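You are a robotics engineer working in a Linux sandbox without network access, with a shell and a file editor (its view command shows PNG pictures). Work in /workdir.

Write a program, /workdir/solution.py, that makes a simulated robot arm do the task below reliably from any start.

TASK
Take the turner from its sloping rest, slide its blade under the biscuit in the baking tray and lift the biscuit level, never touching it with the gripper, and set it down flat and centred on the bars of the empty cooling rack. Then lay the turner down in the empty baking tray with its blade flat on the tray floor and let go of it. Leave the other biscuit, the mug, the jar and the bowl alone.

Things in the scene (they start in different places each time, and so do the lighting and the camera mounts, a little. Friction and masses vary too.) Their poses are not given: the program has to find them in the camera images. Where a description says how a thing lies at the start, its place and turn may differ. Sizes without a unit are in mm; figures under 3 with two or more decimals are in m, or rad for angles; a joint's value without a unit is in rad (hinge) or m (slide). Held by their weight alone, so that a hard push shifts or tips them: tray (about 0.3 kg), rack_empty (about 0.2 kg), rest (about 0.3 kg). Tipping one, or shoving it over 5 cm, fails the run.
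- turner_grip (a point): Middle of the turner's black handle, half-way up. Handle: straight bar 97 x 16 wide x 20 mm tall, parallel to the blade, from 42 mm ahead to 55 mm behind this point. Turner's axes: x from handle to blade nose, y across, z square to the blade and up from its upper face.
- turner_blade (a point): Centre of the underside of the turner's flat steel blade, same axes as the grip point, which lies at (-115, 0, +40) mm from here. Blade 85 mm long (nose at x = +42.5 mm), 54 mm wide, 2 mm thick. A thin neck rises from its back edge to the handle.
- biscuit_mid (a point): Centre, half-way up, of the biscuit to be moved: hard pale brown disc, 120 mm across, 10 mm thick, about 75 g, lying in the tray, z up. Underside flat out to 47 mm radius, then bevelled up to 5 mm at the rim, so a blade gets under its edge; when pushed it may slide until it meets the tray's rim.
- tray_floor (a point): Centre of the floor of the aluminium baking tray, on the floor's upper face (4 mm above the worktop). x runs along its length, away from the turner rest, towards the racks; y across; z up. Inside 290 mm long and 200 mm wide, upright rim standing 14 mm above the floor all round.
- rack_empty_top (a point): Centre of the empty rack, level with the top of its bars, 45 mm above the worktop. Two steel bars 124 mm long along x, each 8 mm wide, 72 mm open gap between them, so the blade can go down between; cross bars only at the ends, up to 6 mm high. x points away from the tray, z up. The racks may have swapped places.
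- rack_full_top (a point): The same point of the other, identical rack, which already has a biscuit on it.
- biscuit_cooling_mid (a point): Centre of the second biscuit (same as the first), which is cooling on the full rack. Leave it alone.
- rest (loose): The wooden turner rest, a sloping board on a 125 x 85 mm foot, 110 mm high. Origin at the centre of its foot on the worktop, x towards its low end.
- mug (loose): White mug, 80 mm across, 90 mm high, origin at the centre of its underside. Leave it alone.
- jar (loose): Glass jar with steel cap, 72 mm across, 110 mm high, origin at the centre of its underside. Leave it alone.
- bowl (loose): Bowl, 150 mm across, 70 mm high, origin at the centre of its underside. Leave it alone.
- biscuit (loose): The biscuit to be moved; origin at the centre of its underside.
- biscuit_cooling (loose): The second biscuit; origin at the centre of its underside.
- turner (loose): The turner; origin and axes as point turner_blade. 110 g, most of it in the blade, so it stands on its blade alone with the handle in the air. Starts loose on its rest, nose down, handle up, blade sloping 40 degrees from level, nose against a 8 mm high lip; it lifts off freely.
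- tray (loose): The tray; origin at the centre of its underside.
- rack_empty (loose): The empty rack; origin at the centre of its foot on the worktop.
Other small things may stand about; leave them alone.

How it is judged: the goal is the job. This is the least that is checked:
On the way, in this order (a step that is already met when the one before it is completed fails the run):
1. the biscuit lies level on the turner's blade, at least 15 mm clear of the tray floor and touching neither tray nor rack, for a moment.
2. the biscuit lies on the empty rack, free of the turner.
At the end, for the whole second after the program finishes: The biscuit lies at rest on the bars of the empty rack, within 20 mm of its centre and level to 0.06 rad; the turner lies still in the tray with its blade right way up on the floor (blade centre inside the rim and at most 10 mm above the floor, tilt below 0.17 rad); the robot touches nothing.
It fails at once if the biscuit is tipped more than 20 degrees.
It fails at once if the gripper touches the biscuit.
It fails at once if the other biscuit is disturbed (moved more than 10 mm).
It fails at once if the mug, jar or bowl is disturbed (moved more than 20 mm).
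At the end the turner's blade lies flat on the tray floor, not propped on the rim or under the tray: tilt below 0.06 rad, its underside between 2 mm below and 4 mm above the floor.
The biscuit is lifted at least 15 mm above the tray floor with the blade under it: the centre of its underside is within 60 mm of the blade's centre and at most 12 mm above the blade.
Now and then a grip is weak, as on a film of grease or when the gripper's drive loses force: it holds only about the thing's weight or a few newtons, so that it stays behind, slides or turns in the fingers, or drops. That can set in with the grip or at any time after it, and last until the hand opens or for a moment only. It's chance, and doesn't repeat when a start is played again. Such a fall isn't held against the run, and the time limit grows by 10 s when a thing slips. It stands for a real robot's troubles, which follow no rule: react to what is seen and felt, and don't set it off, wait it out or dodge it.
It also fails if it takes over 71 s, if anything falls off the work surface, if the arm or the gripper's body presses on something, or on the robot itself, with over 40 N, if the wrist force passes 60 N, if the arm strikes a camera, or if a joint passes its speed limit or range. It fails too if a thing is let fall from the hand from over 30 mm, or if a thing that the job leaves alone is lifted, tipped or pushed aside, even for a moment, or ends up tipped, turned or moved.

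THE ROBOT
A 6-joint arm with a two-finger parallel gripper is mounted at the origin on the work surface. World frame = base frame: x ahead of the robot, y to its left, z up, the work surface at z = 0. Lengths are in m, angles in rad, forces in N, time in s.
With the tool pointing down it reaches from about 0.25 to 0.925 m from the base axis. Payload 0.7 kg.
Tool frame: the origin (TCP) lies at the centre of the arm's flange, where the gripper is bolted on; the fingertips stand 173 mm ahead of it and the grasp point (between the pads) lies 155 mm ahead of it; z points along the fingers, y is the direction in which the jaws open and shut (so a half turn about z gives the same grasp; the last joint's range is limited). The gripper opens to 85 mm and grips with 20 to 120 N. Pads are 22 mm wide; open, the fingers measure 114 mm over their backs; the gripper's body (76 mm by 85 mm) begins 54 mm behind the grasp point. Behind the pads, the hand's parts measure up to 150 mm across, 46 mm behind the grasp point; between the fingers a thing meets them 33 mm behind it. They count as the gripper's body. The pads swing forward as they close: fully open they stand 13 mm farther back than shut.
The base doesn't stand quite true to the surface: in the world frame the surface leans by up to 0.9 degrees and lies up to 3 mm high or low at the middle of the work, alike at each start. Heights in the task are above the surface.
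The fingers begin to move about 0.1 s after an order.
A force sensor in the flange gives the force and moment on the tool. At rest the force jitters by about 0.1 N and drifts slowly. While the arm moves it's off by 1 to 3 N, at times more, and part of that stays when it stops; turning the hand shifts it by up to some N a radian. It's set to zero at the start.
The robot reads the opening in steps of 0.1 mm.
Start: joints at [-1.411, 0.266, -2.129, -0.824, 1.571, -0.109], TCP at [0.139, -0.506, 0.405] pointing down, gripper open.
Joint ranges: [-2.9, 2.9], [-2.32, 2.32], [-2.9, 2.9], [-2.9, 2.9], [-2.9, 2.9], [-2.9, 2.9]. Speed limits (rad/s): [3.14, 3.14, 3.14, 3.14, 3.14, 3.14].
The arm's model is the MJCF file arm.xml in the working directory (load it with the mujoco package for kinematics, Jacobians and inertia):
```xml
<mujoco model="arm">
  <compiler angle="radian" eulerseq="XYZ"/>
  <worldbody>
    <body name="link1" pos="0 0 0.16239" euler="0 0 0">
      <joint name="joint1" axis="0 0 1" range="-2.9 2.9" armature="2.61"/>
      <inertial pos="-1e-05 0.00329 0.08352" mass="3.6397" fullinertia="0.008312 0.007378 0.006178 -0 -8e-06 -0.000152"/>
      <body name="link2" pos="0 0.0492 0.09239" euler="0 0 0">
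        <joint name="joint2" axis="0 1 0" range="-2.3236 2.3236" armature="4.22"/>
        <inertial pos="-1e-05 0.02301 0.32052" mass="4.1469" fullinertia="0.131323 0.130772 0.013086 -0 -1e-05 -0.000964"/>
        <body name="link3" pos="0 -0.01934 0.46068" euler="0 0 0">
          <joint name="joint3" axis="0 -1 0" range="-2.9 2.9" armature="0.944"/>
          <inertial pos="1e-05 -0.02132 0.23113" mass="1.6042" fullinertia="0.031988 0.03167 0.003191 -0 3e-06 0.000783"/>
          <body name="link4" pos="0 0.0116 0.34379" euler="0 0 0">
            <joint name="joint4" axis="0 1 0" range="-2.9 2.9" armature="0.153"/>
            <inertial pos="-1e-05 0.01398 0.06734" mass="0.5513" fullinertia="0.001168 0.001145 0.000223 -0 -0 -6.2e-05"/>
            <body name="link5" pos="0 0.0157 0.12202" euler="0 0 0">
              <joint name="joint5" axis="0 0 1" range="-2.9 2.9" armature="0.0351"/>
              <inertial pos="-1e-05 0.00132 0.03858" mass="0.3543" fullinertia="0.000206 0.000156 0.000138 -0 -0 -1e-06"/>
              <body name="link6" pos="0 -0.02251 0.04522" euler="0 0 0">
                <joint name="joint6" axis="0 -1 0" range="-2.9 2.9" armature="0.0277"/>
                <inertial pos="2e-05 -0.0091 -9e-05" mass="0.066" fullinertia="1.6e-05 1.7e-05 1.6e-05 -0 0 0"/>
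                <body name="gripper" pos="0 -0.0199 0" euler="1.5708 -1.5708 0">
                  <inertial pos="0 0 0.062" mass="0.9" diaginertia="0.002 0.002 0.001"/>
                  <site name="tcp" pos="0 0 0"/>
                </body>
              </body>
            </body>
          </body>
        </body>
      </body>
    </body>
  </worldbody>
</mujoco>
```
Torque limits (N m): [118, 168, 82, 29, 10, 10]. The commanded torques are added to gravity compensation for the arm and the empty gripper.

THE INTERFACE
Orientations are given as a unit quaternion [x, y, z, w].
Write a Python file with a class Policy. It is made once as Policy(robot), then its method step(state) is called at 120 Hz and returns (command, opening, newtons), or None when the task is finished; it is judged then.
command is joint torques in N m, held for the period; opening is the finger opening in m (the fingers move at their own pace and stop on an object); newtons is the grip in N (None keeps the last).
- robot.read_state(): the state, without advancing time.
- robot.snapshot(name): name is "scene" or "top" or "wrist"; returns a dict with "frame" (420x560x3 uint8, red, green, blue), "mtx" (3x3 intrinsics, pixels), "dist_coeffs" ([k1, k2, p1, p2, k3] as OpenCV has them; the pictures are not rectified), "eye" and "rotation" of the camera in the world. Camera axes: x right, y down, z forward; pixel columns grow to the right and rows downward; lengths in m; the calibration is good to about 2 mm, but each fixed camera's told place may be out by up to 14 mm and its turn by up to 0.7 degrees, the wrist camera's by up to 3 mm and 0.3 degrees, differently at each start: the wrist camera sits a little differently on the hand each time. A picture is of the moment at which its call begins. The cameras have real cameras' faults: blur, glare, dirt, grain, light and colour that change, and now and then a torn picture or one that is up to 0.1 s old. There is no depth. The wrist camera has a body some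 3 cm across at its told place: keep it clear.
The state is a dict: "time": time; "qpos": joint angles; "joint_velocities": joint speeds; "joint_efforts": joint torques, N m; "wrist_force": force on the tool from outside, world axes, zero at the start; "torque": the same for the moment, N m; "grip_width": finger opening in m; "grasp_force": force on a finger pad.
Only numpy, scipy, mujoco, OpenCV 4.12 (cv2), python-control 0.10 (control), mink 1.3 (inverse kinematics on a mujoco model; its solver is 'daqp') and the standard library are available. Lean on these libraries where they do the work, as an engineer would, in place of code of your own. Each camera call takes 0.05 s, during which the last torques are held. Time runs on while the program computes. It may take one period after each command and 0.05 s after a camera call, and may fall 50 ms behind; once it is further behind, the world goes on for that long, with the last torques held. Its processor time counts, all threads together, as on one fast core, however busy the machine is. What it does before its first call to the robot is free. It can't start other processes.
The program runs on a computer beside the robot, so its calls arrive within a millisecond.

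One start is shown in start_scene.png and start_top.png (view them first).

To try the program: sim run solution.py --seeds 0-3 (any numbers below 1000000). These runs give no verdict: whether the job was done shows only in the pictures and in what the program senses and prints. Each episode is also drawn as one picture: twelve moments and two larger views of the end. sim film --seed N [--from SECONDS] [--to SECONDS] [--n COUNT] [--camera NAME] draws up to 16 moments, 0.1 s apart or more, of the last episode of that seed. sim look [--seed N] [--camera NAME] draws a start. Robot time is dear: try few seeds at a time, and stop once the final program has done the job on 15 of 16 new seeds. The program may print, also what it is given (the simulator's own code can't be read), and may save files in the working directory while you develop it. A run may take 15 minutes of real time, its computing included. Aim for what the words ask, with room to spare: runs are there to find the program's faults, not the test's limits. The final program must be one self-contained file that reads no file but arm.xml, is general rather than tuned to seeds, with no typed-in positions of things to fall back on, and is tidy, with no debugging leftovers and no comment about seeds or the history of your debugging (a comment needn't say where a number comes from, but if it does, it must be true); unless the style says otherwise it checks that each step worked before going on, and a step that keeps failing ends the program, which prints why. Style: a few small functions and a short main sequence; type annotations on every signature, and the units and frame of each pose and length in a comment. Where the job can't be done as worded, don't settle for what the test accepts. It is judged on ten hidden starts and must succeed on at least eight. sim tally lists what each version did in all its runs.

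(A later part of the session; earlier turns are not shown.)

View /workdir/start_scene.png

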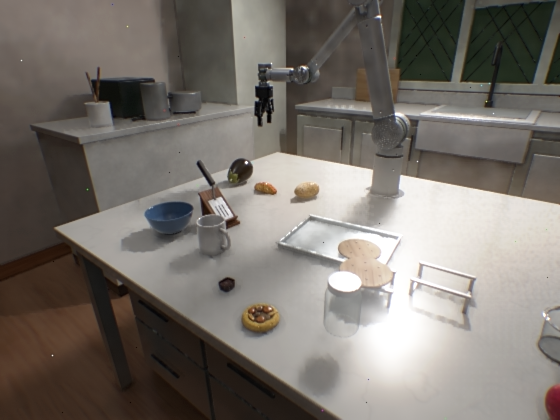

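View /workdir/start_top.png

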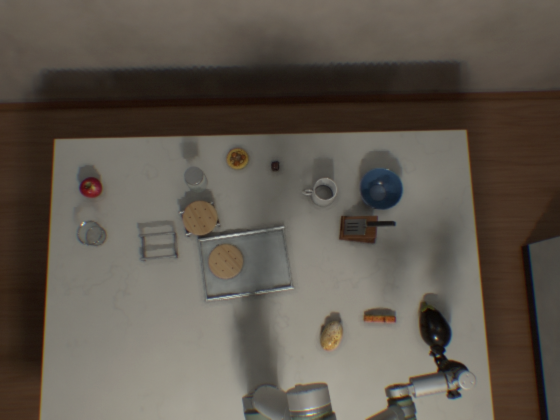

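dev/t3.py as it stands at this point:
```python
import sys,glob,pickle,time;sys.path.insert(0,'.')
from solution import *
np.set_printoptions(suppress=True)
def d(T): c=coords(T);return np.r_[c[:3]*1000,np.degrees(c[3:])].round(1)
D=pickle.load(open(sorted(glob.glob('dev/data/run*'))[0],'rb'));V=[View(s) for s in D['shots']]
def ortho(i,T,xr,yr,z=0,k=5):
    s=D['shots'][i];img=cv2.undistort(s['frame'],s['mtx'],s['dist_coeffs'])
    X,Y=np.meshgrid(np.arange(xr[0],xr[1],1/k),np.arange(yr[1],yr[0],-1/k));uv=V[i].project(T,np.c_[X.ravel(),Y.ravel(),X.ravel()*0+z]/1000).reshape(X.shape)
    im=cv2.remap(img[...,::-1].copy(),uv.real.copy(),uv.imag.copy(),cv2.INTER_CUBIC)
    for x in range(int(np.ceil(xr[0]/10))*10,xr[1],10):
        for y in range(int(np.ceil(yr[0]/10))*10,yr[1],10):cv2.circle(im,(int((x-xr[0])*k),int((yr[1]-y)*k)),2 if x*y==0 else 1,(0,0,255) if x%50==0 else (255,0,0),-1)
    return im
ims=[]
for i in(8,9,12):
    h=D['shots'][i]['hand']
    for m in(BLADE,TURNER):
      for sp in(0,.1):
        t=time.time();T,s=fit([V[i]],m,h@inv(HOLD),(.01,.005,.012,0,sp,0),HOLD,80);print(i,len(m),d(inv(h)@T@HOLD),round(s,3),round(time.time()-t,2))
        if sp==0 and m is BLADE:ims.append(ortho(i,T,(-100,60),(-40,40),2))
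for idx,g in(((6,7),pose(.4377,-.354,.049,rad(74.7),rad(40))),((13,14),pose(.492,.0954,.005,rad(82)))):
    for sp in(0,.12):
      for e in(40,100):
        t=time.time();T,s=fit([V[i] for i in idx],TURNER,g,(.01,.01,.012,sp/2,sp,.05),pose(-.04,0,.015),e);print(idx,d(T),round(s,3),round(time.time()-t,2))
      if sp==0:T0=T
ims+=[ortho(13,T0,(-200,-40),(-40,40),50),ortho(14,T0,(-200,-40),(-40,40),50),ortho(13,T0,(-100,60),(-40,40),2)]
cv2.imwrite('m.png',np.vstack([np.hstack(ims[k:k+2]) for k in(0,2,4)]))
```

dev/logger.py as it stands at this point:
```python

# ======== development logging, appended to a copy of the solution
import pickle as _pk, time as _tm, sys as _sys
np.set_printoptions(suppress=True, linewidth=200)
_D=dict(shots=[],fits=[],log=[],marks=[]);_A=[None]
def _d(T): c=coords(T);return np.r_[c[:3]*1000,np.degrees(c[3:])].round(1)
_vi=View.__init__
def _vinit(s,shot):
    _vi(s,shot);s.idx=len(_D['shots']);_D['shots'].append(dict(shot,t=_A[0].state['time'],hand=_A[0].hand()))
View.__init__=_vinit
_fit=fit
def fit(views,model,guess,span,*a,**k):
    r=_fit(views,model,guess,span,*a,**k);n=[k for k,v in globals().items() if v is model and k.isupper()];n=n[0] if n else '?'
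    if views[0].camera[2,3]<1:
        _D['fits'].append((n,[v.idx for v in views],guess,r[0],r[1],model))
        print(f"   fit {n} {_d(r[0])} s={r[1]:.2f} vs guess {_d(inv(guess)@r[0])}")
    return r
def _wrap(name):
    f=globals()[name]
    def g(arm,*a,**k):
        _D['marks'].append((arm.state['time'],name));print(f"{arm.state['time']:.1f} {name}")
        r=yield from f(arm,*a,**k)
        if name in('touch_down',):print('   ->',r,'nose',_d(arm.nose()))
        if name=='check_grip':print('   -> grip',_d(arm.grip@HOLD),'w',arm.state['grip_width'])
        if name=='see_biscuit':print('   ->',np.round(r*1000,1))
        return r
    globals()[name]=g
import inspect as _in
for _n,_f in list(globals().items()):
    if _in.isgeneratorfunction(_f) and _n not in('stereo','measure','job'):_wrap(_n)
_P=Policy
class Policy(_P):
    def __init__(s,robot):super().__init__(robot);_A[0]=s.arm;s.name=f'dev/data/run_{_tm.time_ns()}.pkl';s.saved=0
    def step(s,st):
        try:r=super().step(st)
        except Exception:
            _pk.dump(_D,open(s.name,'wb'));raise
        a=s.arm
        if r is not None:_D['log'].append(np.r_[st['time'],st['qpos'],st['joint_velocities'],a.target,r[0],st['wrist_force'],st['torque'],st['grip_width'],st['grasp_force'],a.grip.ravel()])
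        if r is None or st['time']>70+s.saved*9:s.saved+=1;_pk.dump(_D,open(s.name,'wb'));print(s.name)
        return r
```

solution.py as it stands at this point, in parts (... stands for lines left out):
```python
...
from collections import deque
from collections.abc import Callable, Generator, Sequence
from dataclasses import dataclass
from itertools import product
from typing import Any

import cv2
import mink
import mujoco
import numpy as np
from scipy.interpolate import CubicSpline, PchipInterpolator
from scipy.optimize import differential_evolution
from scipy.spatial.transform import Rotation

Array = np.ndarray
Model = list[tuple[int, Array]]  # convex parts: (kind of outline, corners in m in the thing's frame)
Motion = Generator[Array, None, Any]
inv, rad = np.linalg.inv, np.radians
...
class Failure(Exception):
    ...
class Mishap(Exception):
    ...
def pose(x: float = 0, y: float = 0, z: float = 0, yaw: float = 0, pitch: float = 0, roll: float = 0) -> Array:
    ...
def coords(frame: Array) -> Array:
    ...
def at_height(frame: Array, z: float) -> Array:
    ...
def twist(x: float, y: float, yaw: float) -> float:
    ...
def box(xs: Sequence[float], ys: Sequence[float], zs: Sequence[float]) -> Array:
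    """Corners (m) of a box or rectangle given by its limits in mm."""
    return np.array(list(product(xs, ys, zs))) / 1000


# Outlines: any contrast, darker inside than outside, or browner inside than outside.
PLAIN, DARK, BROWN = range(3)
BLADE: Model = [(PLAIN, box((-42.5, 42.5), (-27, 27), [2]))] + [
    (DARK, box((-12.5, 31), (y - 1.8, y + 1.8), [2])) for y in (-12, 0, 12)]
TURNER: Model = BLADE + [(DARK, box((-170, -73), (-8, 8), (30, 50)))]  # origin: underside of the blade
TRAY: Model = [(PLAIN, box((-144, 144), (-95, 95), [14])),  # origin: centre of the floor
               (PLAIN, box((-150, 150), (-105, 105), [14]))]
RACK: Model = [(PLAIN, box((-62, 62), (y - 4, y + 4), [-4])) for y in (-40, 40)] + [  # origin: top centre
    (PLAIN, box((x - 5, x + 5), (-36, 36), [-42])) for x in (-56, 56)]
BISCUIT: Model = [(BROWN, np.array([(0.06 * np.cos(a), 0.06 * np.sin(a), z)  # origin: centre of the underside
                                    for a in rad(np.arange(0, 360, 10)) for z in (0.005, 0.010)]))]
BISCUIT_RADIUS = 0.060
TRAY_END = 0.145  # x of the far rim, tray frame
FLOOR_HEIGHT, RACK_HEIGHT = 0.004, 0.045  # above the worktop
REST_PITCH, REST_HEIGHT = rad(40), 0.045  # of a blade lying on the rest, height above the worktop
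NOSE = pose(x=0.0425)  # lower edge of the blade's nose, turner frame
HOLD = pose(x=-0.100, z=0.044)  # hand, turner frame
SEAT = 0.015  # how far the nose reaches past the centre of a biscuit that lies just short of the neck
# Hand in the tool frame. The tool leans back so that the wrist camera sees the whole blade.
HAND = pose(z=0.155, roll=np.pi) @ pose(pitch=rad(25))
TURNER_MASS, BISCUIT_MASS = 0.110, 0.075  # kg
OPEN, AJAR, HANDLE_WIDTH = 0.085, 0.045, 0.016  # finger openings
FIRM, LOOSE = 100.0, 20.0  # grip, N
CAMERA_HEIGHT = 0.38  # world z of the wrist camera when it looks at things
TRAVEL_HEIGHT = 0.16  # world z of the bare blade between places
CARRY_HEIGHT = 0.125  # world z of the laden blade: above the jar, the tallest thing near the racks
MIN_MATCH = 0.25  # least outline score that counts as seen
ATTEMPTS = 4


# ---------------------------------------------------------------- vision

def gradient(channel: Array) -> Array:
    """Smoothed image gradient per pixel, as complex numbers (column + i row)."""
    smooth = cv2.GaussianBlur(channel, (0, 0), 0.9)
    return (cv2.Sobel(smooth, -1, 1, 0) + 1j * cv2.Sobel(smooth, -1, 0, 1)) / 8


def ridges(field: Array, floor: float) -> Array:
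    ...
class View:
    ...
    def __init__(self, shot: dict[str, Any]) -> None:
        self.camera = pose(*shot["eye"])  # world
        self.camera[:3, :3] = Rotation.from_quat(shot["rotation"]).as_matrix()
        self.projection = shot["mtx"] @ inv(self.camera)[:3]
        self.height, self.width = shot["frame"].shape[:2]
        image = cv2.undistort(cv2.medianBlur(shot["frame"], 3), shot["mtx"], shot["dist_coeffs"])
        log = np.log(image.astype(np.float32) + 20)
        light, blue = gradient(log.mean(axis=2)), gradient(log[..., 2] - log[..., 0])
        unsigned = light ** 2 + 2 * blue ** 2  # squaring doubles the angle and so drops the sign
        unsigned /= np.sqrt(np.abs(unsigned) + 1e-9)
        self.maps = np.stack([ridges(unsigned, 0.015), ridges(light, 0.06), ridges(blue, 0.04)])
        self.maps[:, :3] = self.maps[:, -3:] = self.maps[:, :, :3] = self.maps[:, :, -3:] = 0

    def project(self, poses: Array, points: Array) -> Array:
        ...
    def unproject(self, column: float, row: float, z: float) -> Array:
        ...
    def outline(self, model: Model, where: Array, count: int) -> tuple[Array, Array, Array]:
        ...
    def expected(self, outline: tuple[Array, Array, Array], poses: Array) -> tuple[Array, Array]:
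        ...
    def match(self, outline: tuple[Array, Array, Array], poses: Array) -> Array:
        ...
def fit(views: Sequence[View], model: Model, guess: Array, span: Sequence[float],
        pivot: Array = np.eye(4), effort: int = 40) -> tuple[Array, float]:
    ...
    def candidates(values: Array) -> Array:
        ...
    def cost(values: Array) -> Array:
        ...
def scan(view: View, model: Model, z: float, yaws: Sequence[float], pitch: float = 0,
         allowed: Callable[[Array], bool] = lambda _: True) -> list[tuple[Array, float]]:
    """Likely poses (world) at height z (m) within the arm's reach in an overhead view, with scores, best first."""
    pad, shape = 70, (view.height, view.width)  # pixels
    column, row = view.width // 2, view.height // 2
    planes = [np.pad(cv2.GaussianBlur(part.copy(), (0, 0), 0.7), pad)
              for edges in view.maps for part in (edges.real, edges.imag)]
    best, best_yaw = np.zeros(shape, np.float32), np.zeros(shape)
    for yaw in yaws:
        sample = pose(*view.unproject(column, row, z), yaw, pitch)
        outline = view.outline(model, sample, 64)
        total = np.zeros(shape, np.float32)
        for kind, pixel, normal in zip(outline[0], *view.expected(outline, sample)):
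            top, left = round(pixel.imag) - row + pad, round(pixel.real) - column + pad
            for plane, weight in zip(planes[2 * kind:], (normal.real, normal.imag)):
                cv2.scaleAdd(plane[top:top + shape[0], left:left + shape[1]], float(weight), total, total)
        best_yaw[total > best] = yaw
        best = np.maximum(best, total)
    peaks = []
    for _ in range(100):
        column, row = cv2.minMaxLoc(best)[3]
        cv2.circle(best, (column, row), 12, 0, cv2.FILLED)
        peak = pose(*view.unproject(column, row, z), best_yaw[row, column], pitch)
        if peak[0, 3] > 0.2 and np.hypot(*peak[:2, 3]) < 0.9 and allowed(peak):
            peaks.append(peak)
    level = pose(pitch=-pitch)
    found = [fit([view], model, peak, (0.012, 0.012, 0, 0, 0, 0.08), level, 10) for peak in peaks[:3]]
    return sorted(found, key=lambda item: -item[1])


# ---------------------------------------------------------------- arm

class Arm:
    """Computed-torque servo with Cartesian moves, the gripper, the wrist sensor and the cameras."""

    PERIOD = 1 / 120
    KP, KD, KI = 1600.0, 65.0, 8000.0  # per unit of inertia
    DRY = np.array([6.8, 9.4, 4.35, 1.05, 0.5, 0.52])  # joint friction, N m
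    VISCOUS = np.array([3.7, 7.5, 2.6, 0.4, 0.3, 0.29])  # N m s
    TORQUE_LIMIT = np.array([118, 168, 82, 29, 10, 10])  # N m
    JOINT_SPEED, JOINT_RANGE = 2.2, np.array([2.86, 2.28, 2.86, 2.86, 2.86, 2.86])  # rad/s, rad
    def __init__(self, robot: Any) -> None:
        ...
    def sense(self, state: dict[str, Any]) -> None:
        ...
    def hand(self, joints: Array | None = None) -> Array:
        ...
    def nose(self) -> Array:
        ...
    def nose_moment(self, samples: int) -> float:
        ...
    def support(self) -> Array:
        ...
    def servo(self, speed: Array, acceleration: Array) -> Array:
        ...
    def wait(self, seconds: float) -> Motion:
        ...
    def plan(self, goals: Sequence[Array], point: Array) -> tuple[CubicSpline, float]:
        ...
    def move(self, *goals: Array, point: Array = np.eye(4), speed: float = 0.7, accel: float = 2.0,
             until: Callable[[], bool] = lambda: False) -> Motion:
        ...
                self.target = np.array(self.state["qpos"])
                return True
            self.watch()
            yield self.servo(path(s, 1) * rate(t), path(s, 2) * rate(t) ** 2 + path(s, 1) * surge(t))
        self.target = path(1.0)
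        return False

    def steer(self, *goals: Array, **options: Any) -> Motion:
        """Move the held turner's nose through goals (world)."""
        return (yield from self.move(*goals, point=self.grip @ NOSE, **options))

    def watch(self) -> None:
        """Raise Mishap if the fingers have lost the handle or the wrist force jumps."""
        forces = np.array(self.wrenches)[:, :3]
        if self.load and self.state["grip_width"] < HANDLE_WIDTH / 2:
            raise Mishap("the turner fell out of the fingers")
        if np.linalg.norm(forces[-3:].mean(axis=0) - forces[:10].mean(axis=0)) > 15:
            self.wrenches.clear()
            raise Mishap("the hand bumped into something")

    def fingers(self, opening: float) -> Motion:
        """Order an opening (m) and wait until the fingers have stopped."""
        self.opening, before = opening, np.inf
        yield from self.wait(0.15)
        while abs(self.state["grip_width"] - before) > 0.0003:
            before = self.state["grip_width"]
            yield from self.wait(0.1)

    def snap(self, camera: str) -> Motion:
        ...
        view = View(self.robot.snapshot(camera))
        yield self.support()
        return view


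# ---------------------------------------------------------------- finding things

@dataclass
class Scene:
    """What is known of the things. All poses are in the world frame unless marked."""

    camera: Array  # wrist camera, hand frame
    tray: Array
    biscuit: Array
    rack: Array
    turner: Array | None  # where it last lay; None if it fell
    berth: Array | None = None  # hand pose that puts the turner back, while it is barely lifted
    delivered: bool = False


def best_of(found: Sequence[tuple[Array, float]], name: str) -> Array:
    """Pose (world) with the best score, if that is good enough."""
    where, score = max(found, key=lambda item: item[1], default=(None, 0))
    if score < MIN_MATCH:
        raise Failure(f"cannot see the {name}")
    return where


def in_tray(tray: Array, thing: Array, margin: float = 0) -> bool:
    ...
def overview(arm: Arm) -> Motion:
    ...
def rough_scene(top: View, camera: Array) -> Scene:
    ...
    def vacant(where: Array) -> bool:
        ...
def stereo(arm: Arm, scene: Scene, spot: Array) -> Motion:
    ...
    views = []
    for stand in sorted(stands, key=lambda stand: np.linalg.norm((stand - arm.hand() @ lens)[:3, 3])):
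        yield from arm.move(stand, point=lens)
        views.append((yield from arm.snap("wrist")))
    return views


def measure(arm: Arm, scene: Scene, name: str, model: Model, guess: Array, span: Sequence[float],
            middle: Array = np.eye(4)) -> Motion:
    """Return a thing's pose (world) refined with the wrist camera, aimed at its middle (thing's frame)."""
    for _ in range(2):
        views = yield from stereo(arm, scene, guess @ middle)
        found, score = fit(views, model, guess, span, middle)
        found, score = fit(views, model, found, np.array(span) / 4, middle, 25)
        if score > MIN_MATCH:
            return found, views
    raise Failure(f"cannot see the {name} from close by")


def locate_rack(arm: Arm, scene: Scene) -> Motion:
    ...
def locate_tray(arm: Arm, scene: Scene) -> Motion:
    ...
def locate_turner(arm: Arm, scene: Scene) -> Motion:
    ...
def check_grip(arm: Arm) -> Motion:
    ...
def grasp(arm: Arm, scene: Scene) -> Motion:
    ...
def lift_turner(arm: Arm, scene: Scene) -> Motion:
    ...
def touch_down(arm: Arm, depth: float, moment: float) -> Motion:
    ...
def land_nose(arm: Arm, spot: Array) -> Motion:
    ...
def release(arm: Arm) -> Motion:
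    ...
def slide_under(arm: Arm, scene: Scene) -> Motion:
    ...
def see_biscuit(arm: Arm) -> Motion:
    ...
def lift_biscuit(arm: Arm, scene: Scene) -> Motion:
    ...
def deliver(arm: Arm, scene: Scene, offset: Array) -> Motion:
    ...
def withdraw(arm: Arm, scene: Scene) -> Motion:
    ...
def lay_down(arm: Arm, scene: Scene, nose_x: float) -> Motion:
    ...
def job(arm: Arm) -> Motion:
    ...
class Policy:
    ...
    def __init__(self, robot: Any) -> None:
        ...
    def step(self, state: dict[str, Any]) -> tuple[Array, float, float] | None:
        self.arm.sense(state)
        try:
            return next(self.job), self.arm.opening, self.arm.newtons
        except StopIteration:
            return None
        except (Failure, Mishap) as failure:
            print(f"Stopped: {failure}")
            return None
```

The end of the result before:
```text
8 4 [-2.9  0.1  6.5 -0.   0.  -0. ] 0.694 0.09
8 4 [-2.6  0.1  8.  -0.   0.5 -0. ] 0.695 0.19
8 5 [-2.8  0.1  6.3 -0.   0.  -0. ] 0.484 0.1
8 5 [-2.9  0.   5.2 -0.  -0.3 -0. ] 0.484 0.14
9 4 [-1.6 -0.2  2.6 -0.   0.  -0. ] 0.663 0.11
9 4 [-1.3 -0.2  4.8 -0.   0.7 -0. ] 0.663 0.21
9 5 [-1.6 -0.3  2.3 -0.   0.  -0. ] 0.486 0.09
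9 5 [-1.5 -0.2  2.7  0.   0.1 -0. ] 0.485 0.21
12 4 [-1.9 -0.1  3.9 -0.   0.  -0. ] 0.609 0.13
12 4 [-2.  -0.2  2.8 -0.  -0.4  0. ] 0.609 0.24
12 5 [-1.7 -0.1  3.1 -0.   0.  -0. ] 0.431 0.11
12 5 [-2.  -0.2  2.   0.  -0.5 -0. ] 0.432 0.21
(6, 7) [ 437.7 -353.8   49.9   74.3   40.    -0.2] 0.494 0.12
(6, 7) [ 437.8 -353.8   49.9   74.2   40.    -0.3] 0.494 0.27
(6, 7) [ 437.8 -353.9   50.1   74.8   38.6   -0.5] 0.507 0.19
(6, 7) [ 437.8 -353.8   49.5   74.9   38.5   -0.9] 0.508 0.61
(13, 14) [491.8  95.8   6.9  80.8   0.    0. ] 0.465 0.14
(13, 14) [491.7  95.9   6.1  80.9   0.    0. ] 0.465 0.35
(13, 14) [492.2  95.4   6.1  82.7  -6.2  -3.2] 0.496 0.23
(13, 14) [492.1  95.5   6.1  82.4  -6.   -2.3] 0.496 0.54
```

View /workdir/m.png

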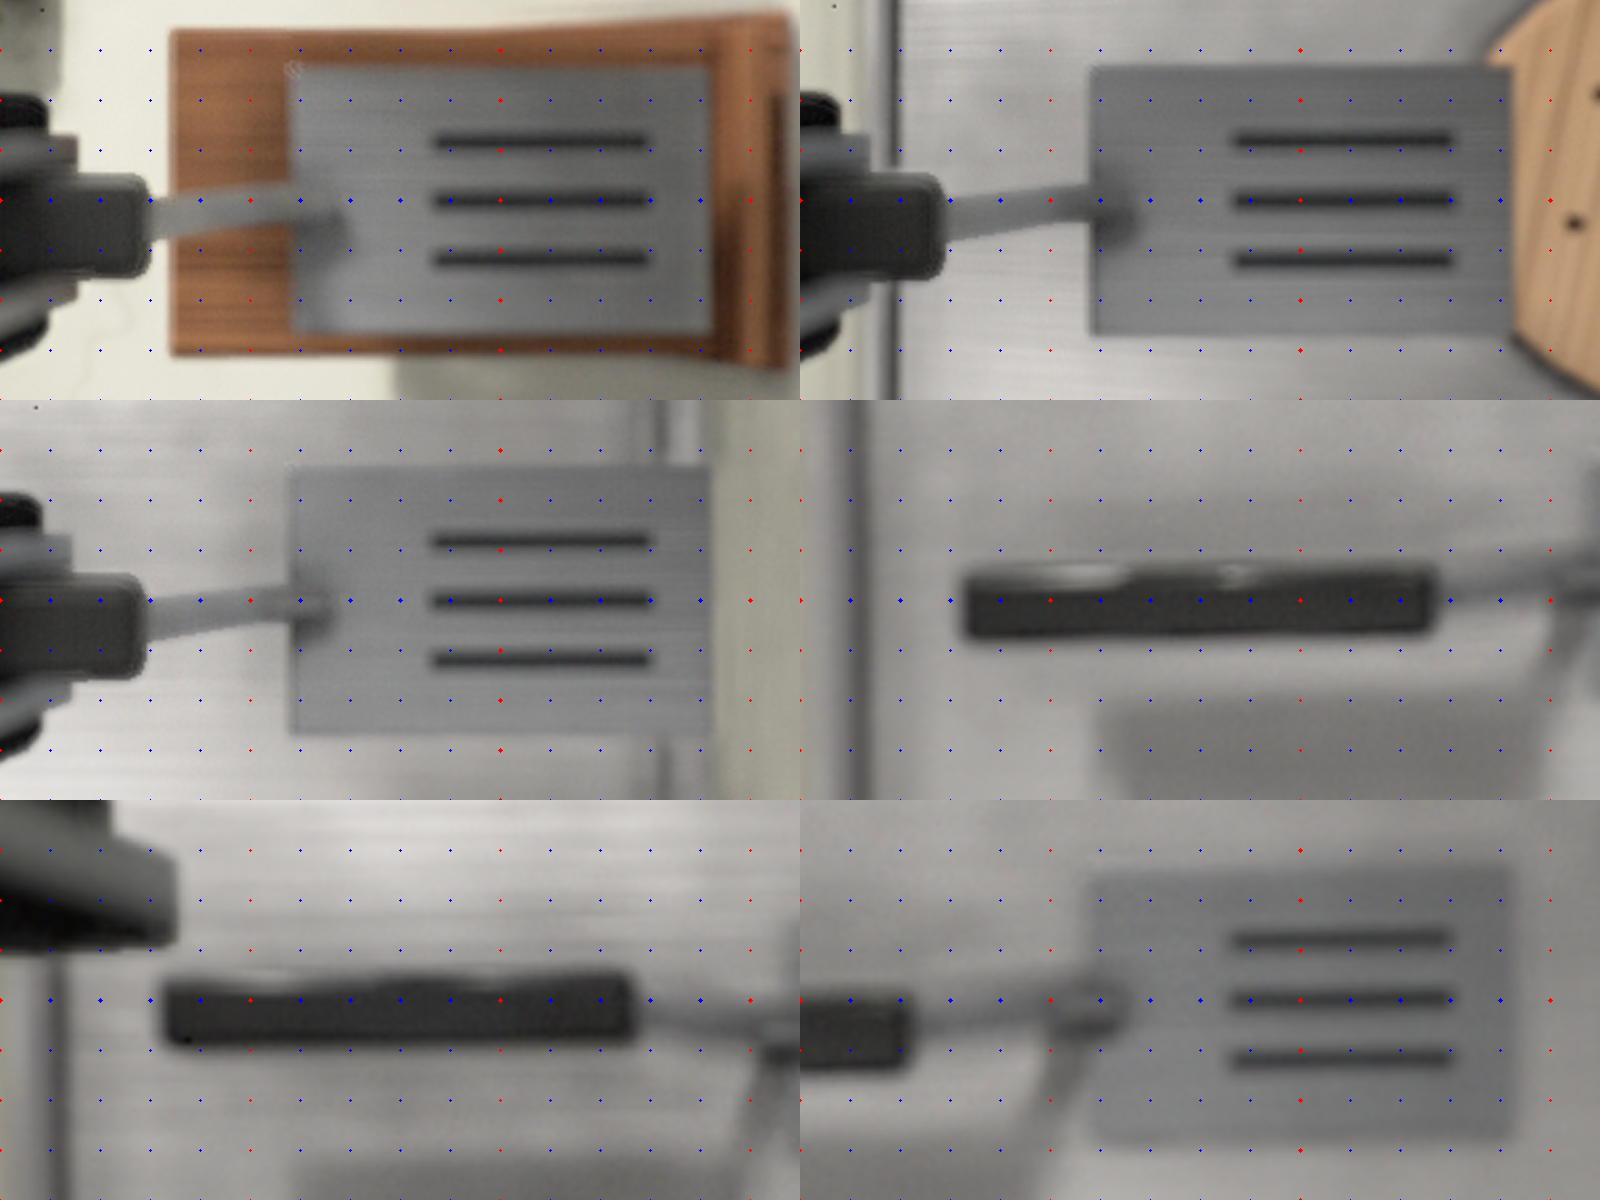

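```bash
cd /workdir; python - <<'E'
s=open('solution.py').read()
def rep(a,b):
    global s
    assert s.count(a)==1,a
    s=s.replace(a,b)
rep("(-12.5, 31), (y - 1.8, y + 1.8)","(-14, 30), (y - 1.8, y + 1.8)")
rep("TURNER: Model = BLADE + [(DARK, box((-170, -73), (-8, 8), (30, 50)))]  # origin: underside of the blade",
"""HANDLE: Model = [(DARK, np.vstack([box((-169, -74), (-8, 8), (34, 46)), box((-168, -75), (-4, 4), (30, 50))]))]
TURNER: Model = BLADE + HANDLE  # origin: centre of the blade's underside""")
rep('''    """Smoothed image gradient per pixel, as complex numbers (column + i row)."""
    smooth = cv2.GaussianBlur(channel, (0, 0), 0.9)
    return (cv2.Sobel(smooth, -1, 1, 0) + 1j * cv2.Sobel(smooth, -1, 0, 1)) / 8''',
'''    """Gradient per pixel relative to the local brightness, as complex numbers (column + i row)."""
    smooth = cv2.GaussianBlur(channel, (0, 0), 0.9)
    brightness = cv2.GaussianBlur(channel, (0, 0), 5) + 20
    return (cv2.Sobel(smooth, -1, 1, 0) + 1j * cv2.Sobel(smooth, -1, 0, 1)) / (8 * brightness)''')
rep('''        log = np.log(image.astype(np.float32) + 20)
        light, blue = gradient(log.mean(axis=2)), gradient(log[..., 2] - log[..., 0])
''','''        red, green, blue = (gradient(channel) for channel in cv2.split(image.astype(np.float32)))
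        light, blue = (red + green + blue) / 3, blue - red
''')
open('solution.py','w').write(s)
E
python dev/t3.py
cat > dev/refit.py <<'E'
import sys,glob,pickle,time;sys.path.insert(0,'.')
import solution as S
from solution import *
np.set_printoptions(suppress=True)
def d(T): c=coords(T);return np.r_[c[:3]*1000,np.degrees(c[3:])].round(1)
for f in sorted(glob.glob('dev/data/run*')):
  D=pickle.load(open(f,'rb'));V=[View(s) for s in D['shots']]
  for n,idx,g,T,sc,m in D['fits']:
    if n in('RACK','TRAY','BISCUIT'):
        T2,s2=fit([V[i] for i in idx],getattr(S,n),T,(.01,.01,.012,0,0,.03));print(n,d(T)[:4],round(sc,2),d(T2)[:4],round(s2,2))
E
python dev/refit.py
```

```text
8 4 [-2.6  0.1  6.1 -0.   0.  -0. ] 0.691 0.14
8 4 [-2.   0.1  8.1 -0.   0.8  0. ] 0.692 0.25
8 5 [-2.7 -0.1  6.2 -0.   0.  -0. ] 0.496 0.11
8 5 [-1.1  0.   9.2 -0.   1.7  0. ] 0.505 0.19
9 4 [-1.6 -0.2  2.6 -0.   0.  -0. ] 0.659 0.11
9 4 [-0.7 -0.2  6.1 -0.   1.4  0. ] 0.664 0.23
9 5 [-1.7 -0.4  2.9 -0.   0.  -0. ] 0.476 0.12
9 5 [-0.3 -0.2  5.8  0.   1.4  0. ] 0.489 0.23
12 4 [-1.9 -0.1  3.9 -0.   0.  -0. ] 0.603 0.1
12 4 [-1.9 -0.1  3.8 -0.  -0.  -0. ] 0.603 0.2
12 5 [-1.5 -0.4  3.  -0.   0.  -0. ] 0.439 0.12
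12 5 [-0.5 -0.3  5.5  0.   1.3  0. ] 0.445 0.24
(6, 7) [ 437.8 -354.3   51.1   74.6   40.    -0.1] 0.571 0.16
(6, 7) [ 437.7 -354.4   51.4   74.6   40.    -0.1] 0.571 0.38
(6, 7) [ 437.7 -354.3   51.7   74.6   39.5    0. ] 0.576 0.29
(6, 7) [ 437.8 -354.2   52.    74.5   39.4   -0. ] 0.576 0.7
(13, 14) [491.9  96.1   5.9  81.3   0.    0. ] 0.498 0.1
(13, 14) [491.9  96.    6.5  81.3   0.    0. ] 0.498 0.3
(13, 14) [492.1  95.8   6.2  82.1  -2.4  -1.9] 0.508 0.23
(13, 14) [492.2  95.7   6.3  82.3  -2.1  -2.7] 0.508 0.64
RACK [565.  359.1  51.3  99.7] 0.48 [565.  359.1  51.3  99.7] 0.48
RACK [565.  359.1  51.3  99.7] 0.49 [565.  359.1  51.3  99.7] 0.48
TRAY [483.   28.5   1.8  81.8] 0.6 [482.8  28.3   1.8  81.7] 0.61
TRAY [482.9  28.3   1.9  81.8] 0.61 [482.8  28.3   2.3  81.8] 0.61
BISCUIT [464.  105.1   6.4   1.5] 0.64 [464.  105.3   5.7   0.9] 0.63
BISCUIT [470.3 108.2  28.5  81.8] 0.43 [470.5 108.5  27.8  80.8] 0.43
BISCUIT [566.4 358.6  60.2  99.7] 0.41 [566.5 358.7  60.3 101.3] 0.41
```

```bash
cd /workdir; python - <<'E'
s=open('solution.py').read()
def rep(a,b):
    global s
    assert s.count(a)==1,a
    s=s.replace(a,b)
def between(a,b,new):
    global s
    i=s.index(a);j=s.index(b,i);s=s[:i]+new+s[j:]
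rep("import CubicSpline, PchipInterpolator","import BSpline, CubicSpline")
rep("CARRY_HEIGHT = 0.125  # world z of the laden blade: above the jar, the tallest thing near the racks\n",
    "CARRY_HEIGHT = 0.15  # world z of the corners that the laden blade's arch cuts\n")
between("    def plan(","    def steer(",'''    def plan(self, goals: Sequence[Array], point: Array, speed: float, accel: float) -> tuple[CubicSpline, float]:
        """Joint path over the time fraction 0..1, and its duration (s), for the arguments of `move`."""
        keys = np.array([coords(goal) for goal in [self.hand(self.target) @ point, *goals]])
        keys[:, 3] = [np.arctan2(y, x) + twist(x, y, yaw) for x, y, _, yaw, _, _ in keys]
        degree = min(3, len(goals))
        knots = np.r_[[0] * degree, np.linspace(0, 1, len(keys) - degree + 1), [1] * degree]
        times = np.linspace(0, 1, 16 + 6 * len(goals))
        stations = BSpline(knots, keys, degree)(times ** 3 * (10 - 15 * times + 6 * times ** 2))
        self.solver.update(self.target)
        path = CubicSpline(times, [self.reach(pose(*station) @ inv(point)) for station in stations], bc_type="clamped")
        travel = CubicSpline(times, stations * [1, 1, 1, 0.15, 0.15, 0.15], bc_type="clamped")  # m; turns at 0.15 m
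        return path, max(0.2, np.abs(path(times, 1)).max() / self.JOINT_SPEED,
                         np.linalg.norm(travel(times, 1), axis=1).max() / speed,
                         np.sqrt(np.linalg.norm(travel(times, 2), axis=1).max() / accel))

    def reach(self, hand: Array) -> Array:
        """Joint angles for a hand pose (world), continuing from the last solution."""
        self.task.set_target(mink.SE3.from_matrix(hand @ inv(HAND)))
        for _ in range(10):
            self.solver.integrate_inplace(mink.solve_ik(self.solver, [self.task], 1, "daqp", 1e-6, limits=[]), 1)
            if np.abs(self.task.compute_error(self.solver)).max() < 1e-6 and all(abs(self.solver.q) < self.JOINT_RANGE):
                return self.solver.q
        raise Failure(f"the arm cannot reach {coords(hand).round(2)}")

    def move(self, *goals: Array, point: Array = np.eye(4), speed: float = 0.7, accel: float = 2.0,
             until: Callable[[], bool] = lambda: False) -> Motion:
        """Take a point (hand frame) to the last goal (world), on a curve that cuts the corners at the others.

        Keeps within speed (m/s) and accel (m/s^2). Returns whether `until` stopped it early.
        """
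        yield self.support()
        path, duration = self.plan(goals, point, speed, accel)
        for _ in range(3):  # lets the clock catch up with the planning
            yield self.support()
        start = self.state["time"]
        while (fraction := (self.state["time"] - start) / duration) < 1:
            self.target = path(fraction)
            self.watch()
            if until():
                self.target = np.array(self.state["qpos"])
                return True
            yield self.servo(path(fraction, 1) / duration, path(fraction, 2) / duration ** 2)
        self.target = path(1.0)
        return False

''')
between("    def watch(","    def fingers(",'''    def holding(self) -> bool:
        """Whether the handle is still between the fingers."""
        return self.load > 0 and self.state["grip_width"] > HANDLE_WIDTH / 2

    def watch(self) -> None:
        """Raise Mishap if the fingers have lost the handle or the wrist force jumps."""
        if self.load and not self.holding():
            raise Mishap("the turner fell out of the fingers")
        forces = np.array(self.wrenches)[:, :3]
        if np.linalg.norm(forces[-3:].mean(axis=0) - forces[:10].mean(axis=0)) > self.BUMP:
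            raise Mishap("the hand bumped into something")

    def halt(self) -> Motion:
        """Come to rest after an interrupted move."""
        for _ in range(20):
            self.target = np.array(self.state["qpos"])
            yield self.servo(0.8 * np.array(self.state["joint_velocities"]), np.zeros(6))
        yield from self.wait(0.35)

''')
rep('''    JOINT_SPEED, JOINT_RANGE''','''    BUMP = 20.0  # N, rise of the wrist force within a third of a second
    JOINT_SPEED, JOINT_RANGE''')
between("@dataclass","def best_of",'''@dataclass
class Scene:
    """What is known of the things. All poses are in the world frame unless marked."""

    camera: Array  # wrist camera, hand frame
    tray: Array
    biscuit: Array
    rack: Array
    turner: Array  # where it lies, or lay before it was lifted
    delivered: bool = False  # the biscuit is on the rack


''')
between("def measure(","class Policy",'''def measure(arm: Arm, scene: Scene, model: Model, guess: Array, span: Sequence[float],
            middle: Array = np.eye(4)) -> Motion:
    """Return a pose (world), its score and the wrist views; middle (thing's frame) is where to aim."""
    for _ in range(2):
        views = yield from stereo(arm, scene, guess @ middle)
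        found, _ = fit(views, model, guess, span, middle, 60)
        found, score = fit(views, model, found, np.array(span) / 4, middle, 30)
        if score > MIN_MATCH:
            break
    return found, score, views


def locate_rack(arm: Arm, scene: Scene) -> Motion:
    """Refine the pose of the empty rack."""
    found, score, _ = yield from measure(arm, scene, RACK, scene.rack, (0.04, 0.04, 0.014, 0, 0, 0.15))
    scene.rack = best_of([(found, score)], "empty rack from close by")


def locate_tray(arm: Arm, scene: Scene) -> Motion:
    """Refine the poses of the tray and, until it is delivered, of the biscuit in it."""
    found, score, views = yield from measure(arm, scene, TRAY, scene.tray, (0.04, 0.04, 0.012, 0, 0, 0.1))
    scene.tray = best_of([(found, score)], "tray from close by")
    if not scene.delivered:
        span = (0.05, 0.05, 0.012, 0, 0, 0)
        guesses = [scene.biscuit, scene.tray, scene.tray @ pose(x=0.06)]
        scene.biscuit = best_of([fit(views, BISCUIT, guess, span, effort=30) for guess in guesses], "biscuit in the tray")


def covered(scene: Scene, turner: Array) -> bool:
    """Whether the blade of a turner (pose, world) reaches under the biscuit."""
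    x, y, z = (inv(turner @ NOSE) @ scene.biscuit)[:3, 3]
    return bool(np.hypot(x, y) < BISCUIT_RADIUS and z > -0.012)


def search_turner(arm: Arm, scene: Scene) -> Motion:
    """Find a fallen turner roughly with the top camera, with the arm out of the way."""
    yield from arm.move(arm.home)
    top = yield from arm.snap("top")
    yaws = rad(np.arange(0, 360, 6))
    found = scan(top, TURNER, FLOOR_HEIGHT, yaws) + scan(top, TURNER, REST_HEIGHT, yaws, REST_PITCH)
    scene.turner = best_of(found, "turner after its fall")


def locate_turner(arm: Arm, scene: Scene) -> Motion:
    """Refine the pose of the turner; search for it if it is not where it was left."""
    middle = pose(x=-0.055, z=0.015)  # turner frame
    for retry in (False, True):
        if retry:
            yield from search_turner(arm, scene)
        model = HANDLE if covered(scene, scene.turner) else TURNER
        found, score, views = yield from measure(arm, scene, model, scene.turner, (0.04, 0.04, 0.025, 0, 0, 0.25), middle)
        askew, askew_score = fit(views, model, found, (0.012, 0.012, 0.02, 0.35, 0.35, 0.1), middle, 50)
        if max(score, askew_score) > 1.4 * MIN_MATCH:
            scene.turner = askew if askew_score > 1.2 * score else found
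            return
    raise Failure("cannot see the turner lying right way up")


def stowed(scene: Scene) -> bool:
    """Whether the whole blade lies flat on the tray floor."""
    turner = inv(scene.tray) @ scene.turner  # tray frame
    inside = all(in_tray(scene.tray, scene.turner @ pose(*corner), -0.005) for corner in BLADE[0][1])
    return bool(inside and abs(turner[2, 3]) < 0.01 and turner[2, 2] > np.cos(rad(3)))


# ---------------------------------------------------------------- handling the turner

def check_grip(arm: Arm) -> Motion:
    """Measure where the bare blade is in the hand; raise Mishap if it has turned or gone."""
    for _ in range(2):
        view = yield from arm.snap("wrist")
        hand = arm.hand()
        seen, score = fit([view], BLADE, hand @ arm.grip, (0.015, 0.008, 0.015, 0, 0.2, 0), HOLD)
        if score > 1.6 * MIN_MATCH and abs(coords(inv(hand) @ seen)[4]) < rad(5):
            arm.grip = inv(hand) @ seen
            return
    raise Mishap("the turner has slipped in the fingers")


def backed_off(hand: Array, distance: float) -> Array:
    """A hand pose (world) drawn back along the fingers by a distance (m)."""
    return hand @ inv(HAND) @ pose(z=-distance) @ HAND


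def grasp(arm: Arm, scene: Scene) -> Motion:
    """Close the fingers on the handle."""
    hold = scene.turner @ HOLD
    arm.opening, arm.newtons, arm.grip = AJAR, FIRM, inv(HOLD)
    yield from arm.move(backed_off(hold, 0.09), backed_off(hold, 0.05), hold, speed=0.35, accel=1.5)
    yield from arm.fingers(0)
    if abs(arm.state["grip_width"] - HANDLE_WIDTH) > 0.005:
        raise Mishap("the fingers missed the handle")
    arm.load = TURNER_MASS


def release(arm: Arm) -> Motion:
    """Open the fingers and back the hand away from the handle."""
    arm.load = 0.0
    yield from arm.fingers(AJAR)
    yield from arm.move(backed_off(arm.hand(), 0.05), pose(z=0.05) @ backed_off(arm.hand(), 0.05), speed=0.4)
    arm.opening = OPEN


def lift_turner(arm: Arm) -> Motion:
    """Lift the turner a little, see that it comes along, then take it up to travelling height."""
    yield from arm.move(pose(z=0.025) @ arm.hand(), speed=0.1)
    yield from check_grip(arm)
    x, y, _, yaw, _, _ = coords(arm.nose())
    yield from arm.steer(pose(z=0.06) @ arm.nose(), pose(x, y, TRAVEL_HEIGHT, yaw, rad(15)))


def touch_down(arm: Arm, depth: float, moment: float) -> Motion:
    """Lower the hand by at most depth (m) until the nose-up moment grows by moment (N m); return whether it did."""
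    yield from arm.wait(0.2)
    base = arm.nose_moment(15)
    return (yield from arm.move(pose(z=-depth) @ arm.hand(), speed=0.022,
                                until=lambda: arm.nose_moment(5) - base > moment))


def land_nose(arm: Arm, spot: Array) -> Motion:
    """Carry the bare turner over and put its nose down on the tray floor at a spot (world)."""
    yield from arm.steer(at_height(spot, TRAVEL_HEIGHT), at_height(spot, TRAVEL_HEIGHT), pose(z=0.10) @ spot)
    yield from check_grip(arm)
    yield from arm.steer(pose(z=0.012) @ spot, speed=0.3)
    if not (yield from touch_down(arm, 0.024, 0.18)):
        raise Mishap("the blade did not meet the tray floor")


def lay_down(arm: Arm, scene: Scene) -> Motion:
    """Lay the blade flat on the tray floor, with the handle inside the rim too, and let go."""
    spot = scene.tray @ pose(x=0.10)  # of the nose
    yield from land_nose(arm, spot @ pose(pitch=rad(1.5)))
    scene.turner = spot @ inv(NOSE)
    yield from release(arm)


# ---------------------------------------------------------------- handling the biscuit

def slide_under(arm: Arm, scene: Scene) -> Motion:
    """Put the nose down behind the biscuit, handle high, and level the blade out while pushing it under.

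    The push ends where a biscuit that has slid to the far rim is seated on the blade.
    """
    x, y = (inv(scene.tray) @ scene.biscuit)[:2, 3]  # tray frame
    edge, end = x - BISCUIT_RADIUS, TRAY_END - BISCUIT_RADIUS + SEAT
    push = [(end, 0.0015, 2)]  # the nose's x (m, tray frame), height over the floor (m) and pitch (degrees)
    if not covered(scene, scene.turner):
        yield from lift_turner(arm)
        yield from land_nose(arm, scene.tray @ pose(edge - 0.008, y, pitch=rad(14)))
        push = [(edge + 0.005, 0.0008, 11), (edge + 0.030, 0.0006, 3)] + push
    floor = at_height(scene.tray, arm.nose()[2, 3])
    yield from arm.steer(*[floor @ pose(ahead, y, up, pitch=rad(pitch)) for ahead, up, pitch in push], speed=0.1)


def see_biscuit(arm: Arm) -> Motion:
    """Return the biscuit's position (m, turner frame); raise Mishap unless it lies well on the blade."""
    for _ in range(2):
        view = yield from arm.snap("wrist")
        turner = arm.hand() @ arm.grip
        seated = turner @ NOSE @ pose(-SEAT, 0, 0.002)
        seen, score = fit([view], BISCUIT, seated, (0.03, 0.03, 0.03, 0, 0, 0))
        x, y, z = (inv(turner) @ seen)[:3, 3]
        if score > MIN_MATCH and x < NOSE[0, 3] - 0.005 and abs(y) < 0.012 and abs(z) < 0.010:
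            return np.array([x, y, z])
    raise Mishap("the biscuit is not lying level on the blade")


def lift_biscuit(arm: Arm, scene: Scene) -> Motion:
    """Draw the biscuit clear of the rim and lift it level; return its position (m, turner frame)."""
    x, y, z = (inv(scene.tray) @ arm.nose())[:3, 3]  # tray frame
    arm.load = TURNER_MASS + BISCUIT_MASS
    yield from arm.steer(*[scene.tray @ pose(x - 0.010, 0.8 * y, z + up) for up in (0.004, 0.004, 0.022)],
                         speed=0.08, accel=0.4)
    return (yield from see_biscuit(arm))


def set_on_rack(arm: Arm, scene: Scene, offset: Array) -> Motion:
    """Carry the biscuit, which lies at an offset (m, turner frame), to the rack and lower it on the bars."""
    goal = scene.rack @ pose(-offset[0], -np.clip(offset[1] / 2, -0.002, 0.002)) @ NOSE
    yield from arm.steer(at_height(arm.nose(), CARRY_HEIGHT), at_height(goal, CARRY_HEIGHT), pose(z=0.010) @ goal,
                         speed=0.4, accel=0.9)
    yield from see_biscuit(arm)
    if not (yield from touch_down(arm, 0.024, 0.07)):
        raise Mishap("the rack did not take the biscuit's weight")
    scene.rack = at_height(scene.rack, arm.nose()[2, 3] + 0.003)
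    scene.biscuit, scene.delivered = scene.rack, True


def withdraw(arm: Arm, scene: Scene) -> Motion:
    """Dip the blade between the bars and draw it out steeply, to clear whatever stands behind the rack."""
    arm.load = TURNER_MASS
    x, y = (inv(scene.rack) @ arm.nose())[:2, 3]  # rack frame
    # The nose's x and z (m, rack frame) and pitch (degrees).
    way_out = [(x, -0.012, 2), (0.008, -0.026, 13), (-0.008, -0.035, 30), (-0.040, -0.018, 30),
               (-0.080, 0.003, 30), (-0.080, 0.040, 25)]
    yield from arm.steer(*[scene.rack @ pose(ahead, y, up, pitch=rad(pitch))
                           for ahead, up, pitch in way_out if ahead <= x or up > 0], speed=0.2, accel=1.0)
    yield from arm.steer(at_height(scene.rack @ pose(x=-0.05), TRAVEL_HEIGHT))


def on_rack(arm: Arm, scene: Scene) -> Motion:
    """Return whether the wrist camera shows the biscuit lying in the middle of the rack."""
    for _ in range(2):
        view = yield from arm.snap("wrist")
        seen, score = fit([view], BISCUIT, scene.rack, (0.04, 0.04, 0.02, 0, 0, 0))
        x, y, z = (inv(scene.rack) @ seen)[:3, 3]
        if score > MIN_MATCH and np.hypot(x, y) < 0.018 and abs(z) < 0.012:
            return True
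    return False


def move_biscuit(arm: Arm, scene: Scene) -> Motion:
    """With the turner grasped where it lies, move the biscuit from the tray to the rack."""
    yield from slide_under(arm, scene)
    offset = yield from lift_biscuit(arm, scene)
    yield from set_on_rack(arm, scene, offset)
    yield from withdraw(arm, scene)
    if not (yield from on_rack(arm, scene)):
        raise Failure("the biscuit did not stay in the middle of the rack")


# ---------------------------------------------------------------- recovery

def find_slipped_grip(arm: Arm) -> Motion:
    """Measure how far the turner has swung or slid in the fingers."""
    view = yield from arm.snap("wrist")
    hand = arm.hand()
    guesses = [hand @ pose(pitch=swing) @ inv(HOLD) for swing in rad([10, 35, 60])]
    seen, score = max((fit([view], BLADE, guess, (0.04, 0.008, 0.015, 0, 0.3, 0), HOLD, 50) for guess in guesses),
                      key=lambda item: item[1])
    arm.grip = inv(hand) @ (seen if score > MIN_MATCH else guesses[-1])


def settle(arm: Arm, scene: Scene, spot: Array) -> Motion:
    """With the nose at a spot on the tray floor (world), swing the handle down in a loose grip until the blade is flat."""
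    arm.newtons = LOOSE
    pads = pose(*inv(arm.grip @ NOSE)[:3, 3])  # nose frame
    swings = np.linspace(coords(arm.grip)[4], 0, 6)
    arc = [pose(*(spot @ pose(z=0.002, pitch=swing) @ pads)[:3, 3], coords(spot)[3]) for swing in swings]
    scene.turner = spot @ inv(NOSE)
    yield from arm.move(*arc, speed=0.15, accel=1.0)


def put_back(arm: Arm, scene: Scene) -> Motion:
    """Bring a turner that has slipped in the fingers to where it can be let go of."""
    nose = arm.nose()
    if np.linalg.norm((nose - scene.rack)[:3, 3]) < 0.09:
        if (yield from on_rack(arm, scene)):
            scene.biscuit, scene.delivered = scene.rack, True
        yield from withdraw(arm, scene)
    elif in_tray(scene.tray, nose) and nose[2, 3] < scene.tray[2, 3] + 0.04:
        x, y, _, yaw, _, _ = coords(nose)
        return (yield from settle(arm, scene, pose(x, y, scene.tray[2, 3], yaw)))
    elif np.linalg.norm((arm.hand() - scene.turner @ HOLD)[:3, 3]) < 0.035:
        arm.newtons = LOOSE
        return (yield from arm.move(scene.turner @ HOLD, speed=0.08))
    yield from find_slipped_grip(arm)
    free = 0.10 if scene.delivered else (inv(scene.tray) @ scene.biscuit)[0, 3] - BISCUIT_RADIUS - 0.02
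    spot = scene.tray @ pose(x=free)
    swung = spot @ pose(pitch=coords(arm.grip)[4])
    yield from arm.steer(at_height(arm.nose(), TRAVEL_HEIGHT), at_height(swung, TRAVEL_HEIGHT), pose(z=0.015) @ swung)
    yield from settle(arm, scene, spot)


def recover(arm: Arm, scene: Scene) -> Motion:
    """Get the hand free after a mishap, with the turner put down if it is still held."""
    yield from arm.halt()
    if arm.holding():
        try:
            yield from put_back(arm, scene)
        except Mishap as mishap:
            print(f"While putting the turner down: {mishap}")
            yield from arm.halt()
    elif arm.load:
        x, y, _, yaw, _, _ = coords(arm.hand() @ arm.grip)
        scene.turner = pose(x, y, FLOOR_HEIGHT, yaw)
    yield from release(arm)


# ---------------------------------------------------------------- the job

def job(arm: Arm) -> Motion:
    """Look, act, and look again, until the biscuit is on the rack and the turner in the tray."""
    scene = yield from overview(arm)
    yield from locate_rack(arm, scene)
    for attempts_left in range(ATTEMPTS, -1, -1):
        yield from locate_tray(arm, scene)
        yield from locate_turner(arm, scene)
        if scene.delivered and stowed(scene):
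            return
        if not attempts_left:
            raise Failure(f"the job is not done after {ATTEMPTS} attempts")
        try:
            yield from grasp(arm, scene)
            if not scene.delivered:
                yield from move_biscuit(arm, scene)
            elif covered(scene, scene.turner):
                yield from withdraw(arm, scene)
            else:
                yield from lift_turner(arm)
            yield from lay_down(arm, scene)
        except Mishap as mishap:
            print(f"Starting again: {mishap}")
            yield from recover(arm, scene)


''')
rep('''        except StopIteration:
''','''        except StopIteration:
            print("Done: the biscuit is on the rack and the turner lies in the tray.")
''')
open('solution.py','w').write(s)
E
cat > dev/clear.py <<'E'
import sys;sys.path.insert(0,'.')
from solution import *
import matplotlib;matplotlib.use('Agg');import matplotlib.pyplot as P
keys=np.array([(.015,-.003,0),(.015, -0.012, 2), (0.008, -0.026, 13), (-0.008, -0.035, 30), (-0.040, -0.018, 30),(-0.080, 0.003, 30), (-0.080, 0.040, 25)])
kn=np.r_[[0]*3,np.linspace(0,1,len(keys)-2),[1]*3];c=BSpline(kn,keys,3)(np.linspace(0,1,40))
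P.figure(figsize=(14,8))
for x,z,p in c:
    T=pose(x,0,z,pitch=rad(p))@inv(NOSE)
    for pts in([(42.5,0),(42.5,2),(-34,2),(-73,42),(-77,36),(-42.5,2),(-42.5,0),(42.5,0)],[(-73,30),(-100,30),(-102,23),(-110,30),(-170,30)]):
        w=np.array([(T@[a/1e3,0,b/1e3,1])[[0,2]] for a,b in pts])*1e3;P.plot(*w.T,'b',lw=.4)
for o in(0,-166):P.fill(np.array([-47,-60,-60,60,60,47])+o,[0,5,10,10,5,0],'orange')
P.fill([-62,-52,-52,-62],[-45,-45,-39,-39],'k');P.axhline(-45);P.axis('equal');P.grid();P.savefig('p.png')
E
python dev/clear.py
python - <<'E'
s=open('dev/logger.py').read()
s=s.replace("""        print(f"   fit {n}""","""        _L[n]=(f"   fit {n}""").replace("""    return r
def _wrap""","""    return r
_L={}
def _flush():
    for v in _L.values():print(v)
    _L.clear()
def _wrap""").replace("""        r=yield from f(arm,*a,**k)
""","""        try:r=yield from f(arm,*a,**k)
        finally:_flush()
        if name=='locate_turner':print('   ->',_d(a[0].turner),[round(float(x[4]),2) for x in _D['fits'][-3:]])
        if name=='locate_tray':print('   -> biscuit in tray',_d(inv(a[0].tray)@a[0].biscuit)[:3])
""").replace("('stereo','measure','job')","('stereo','measure','job','land_nose','move_biscuit')")
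open('dev/logger.py','w').write(s)
E
```

View /workdir/p.png

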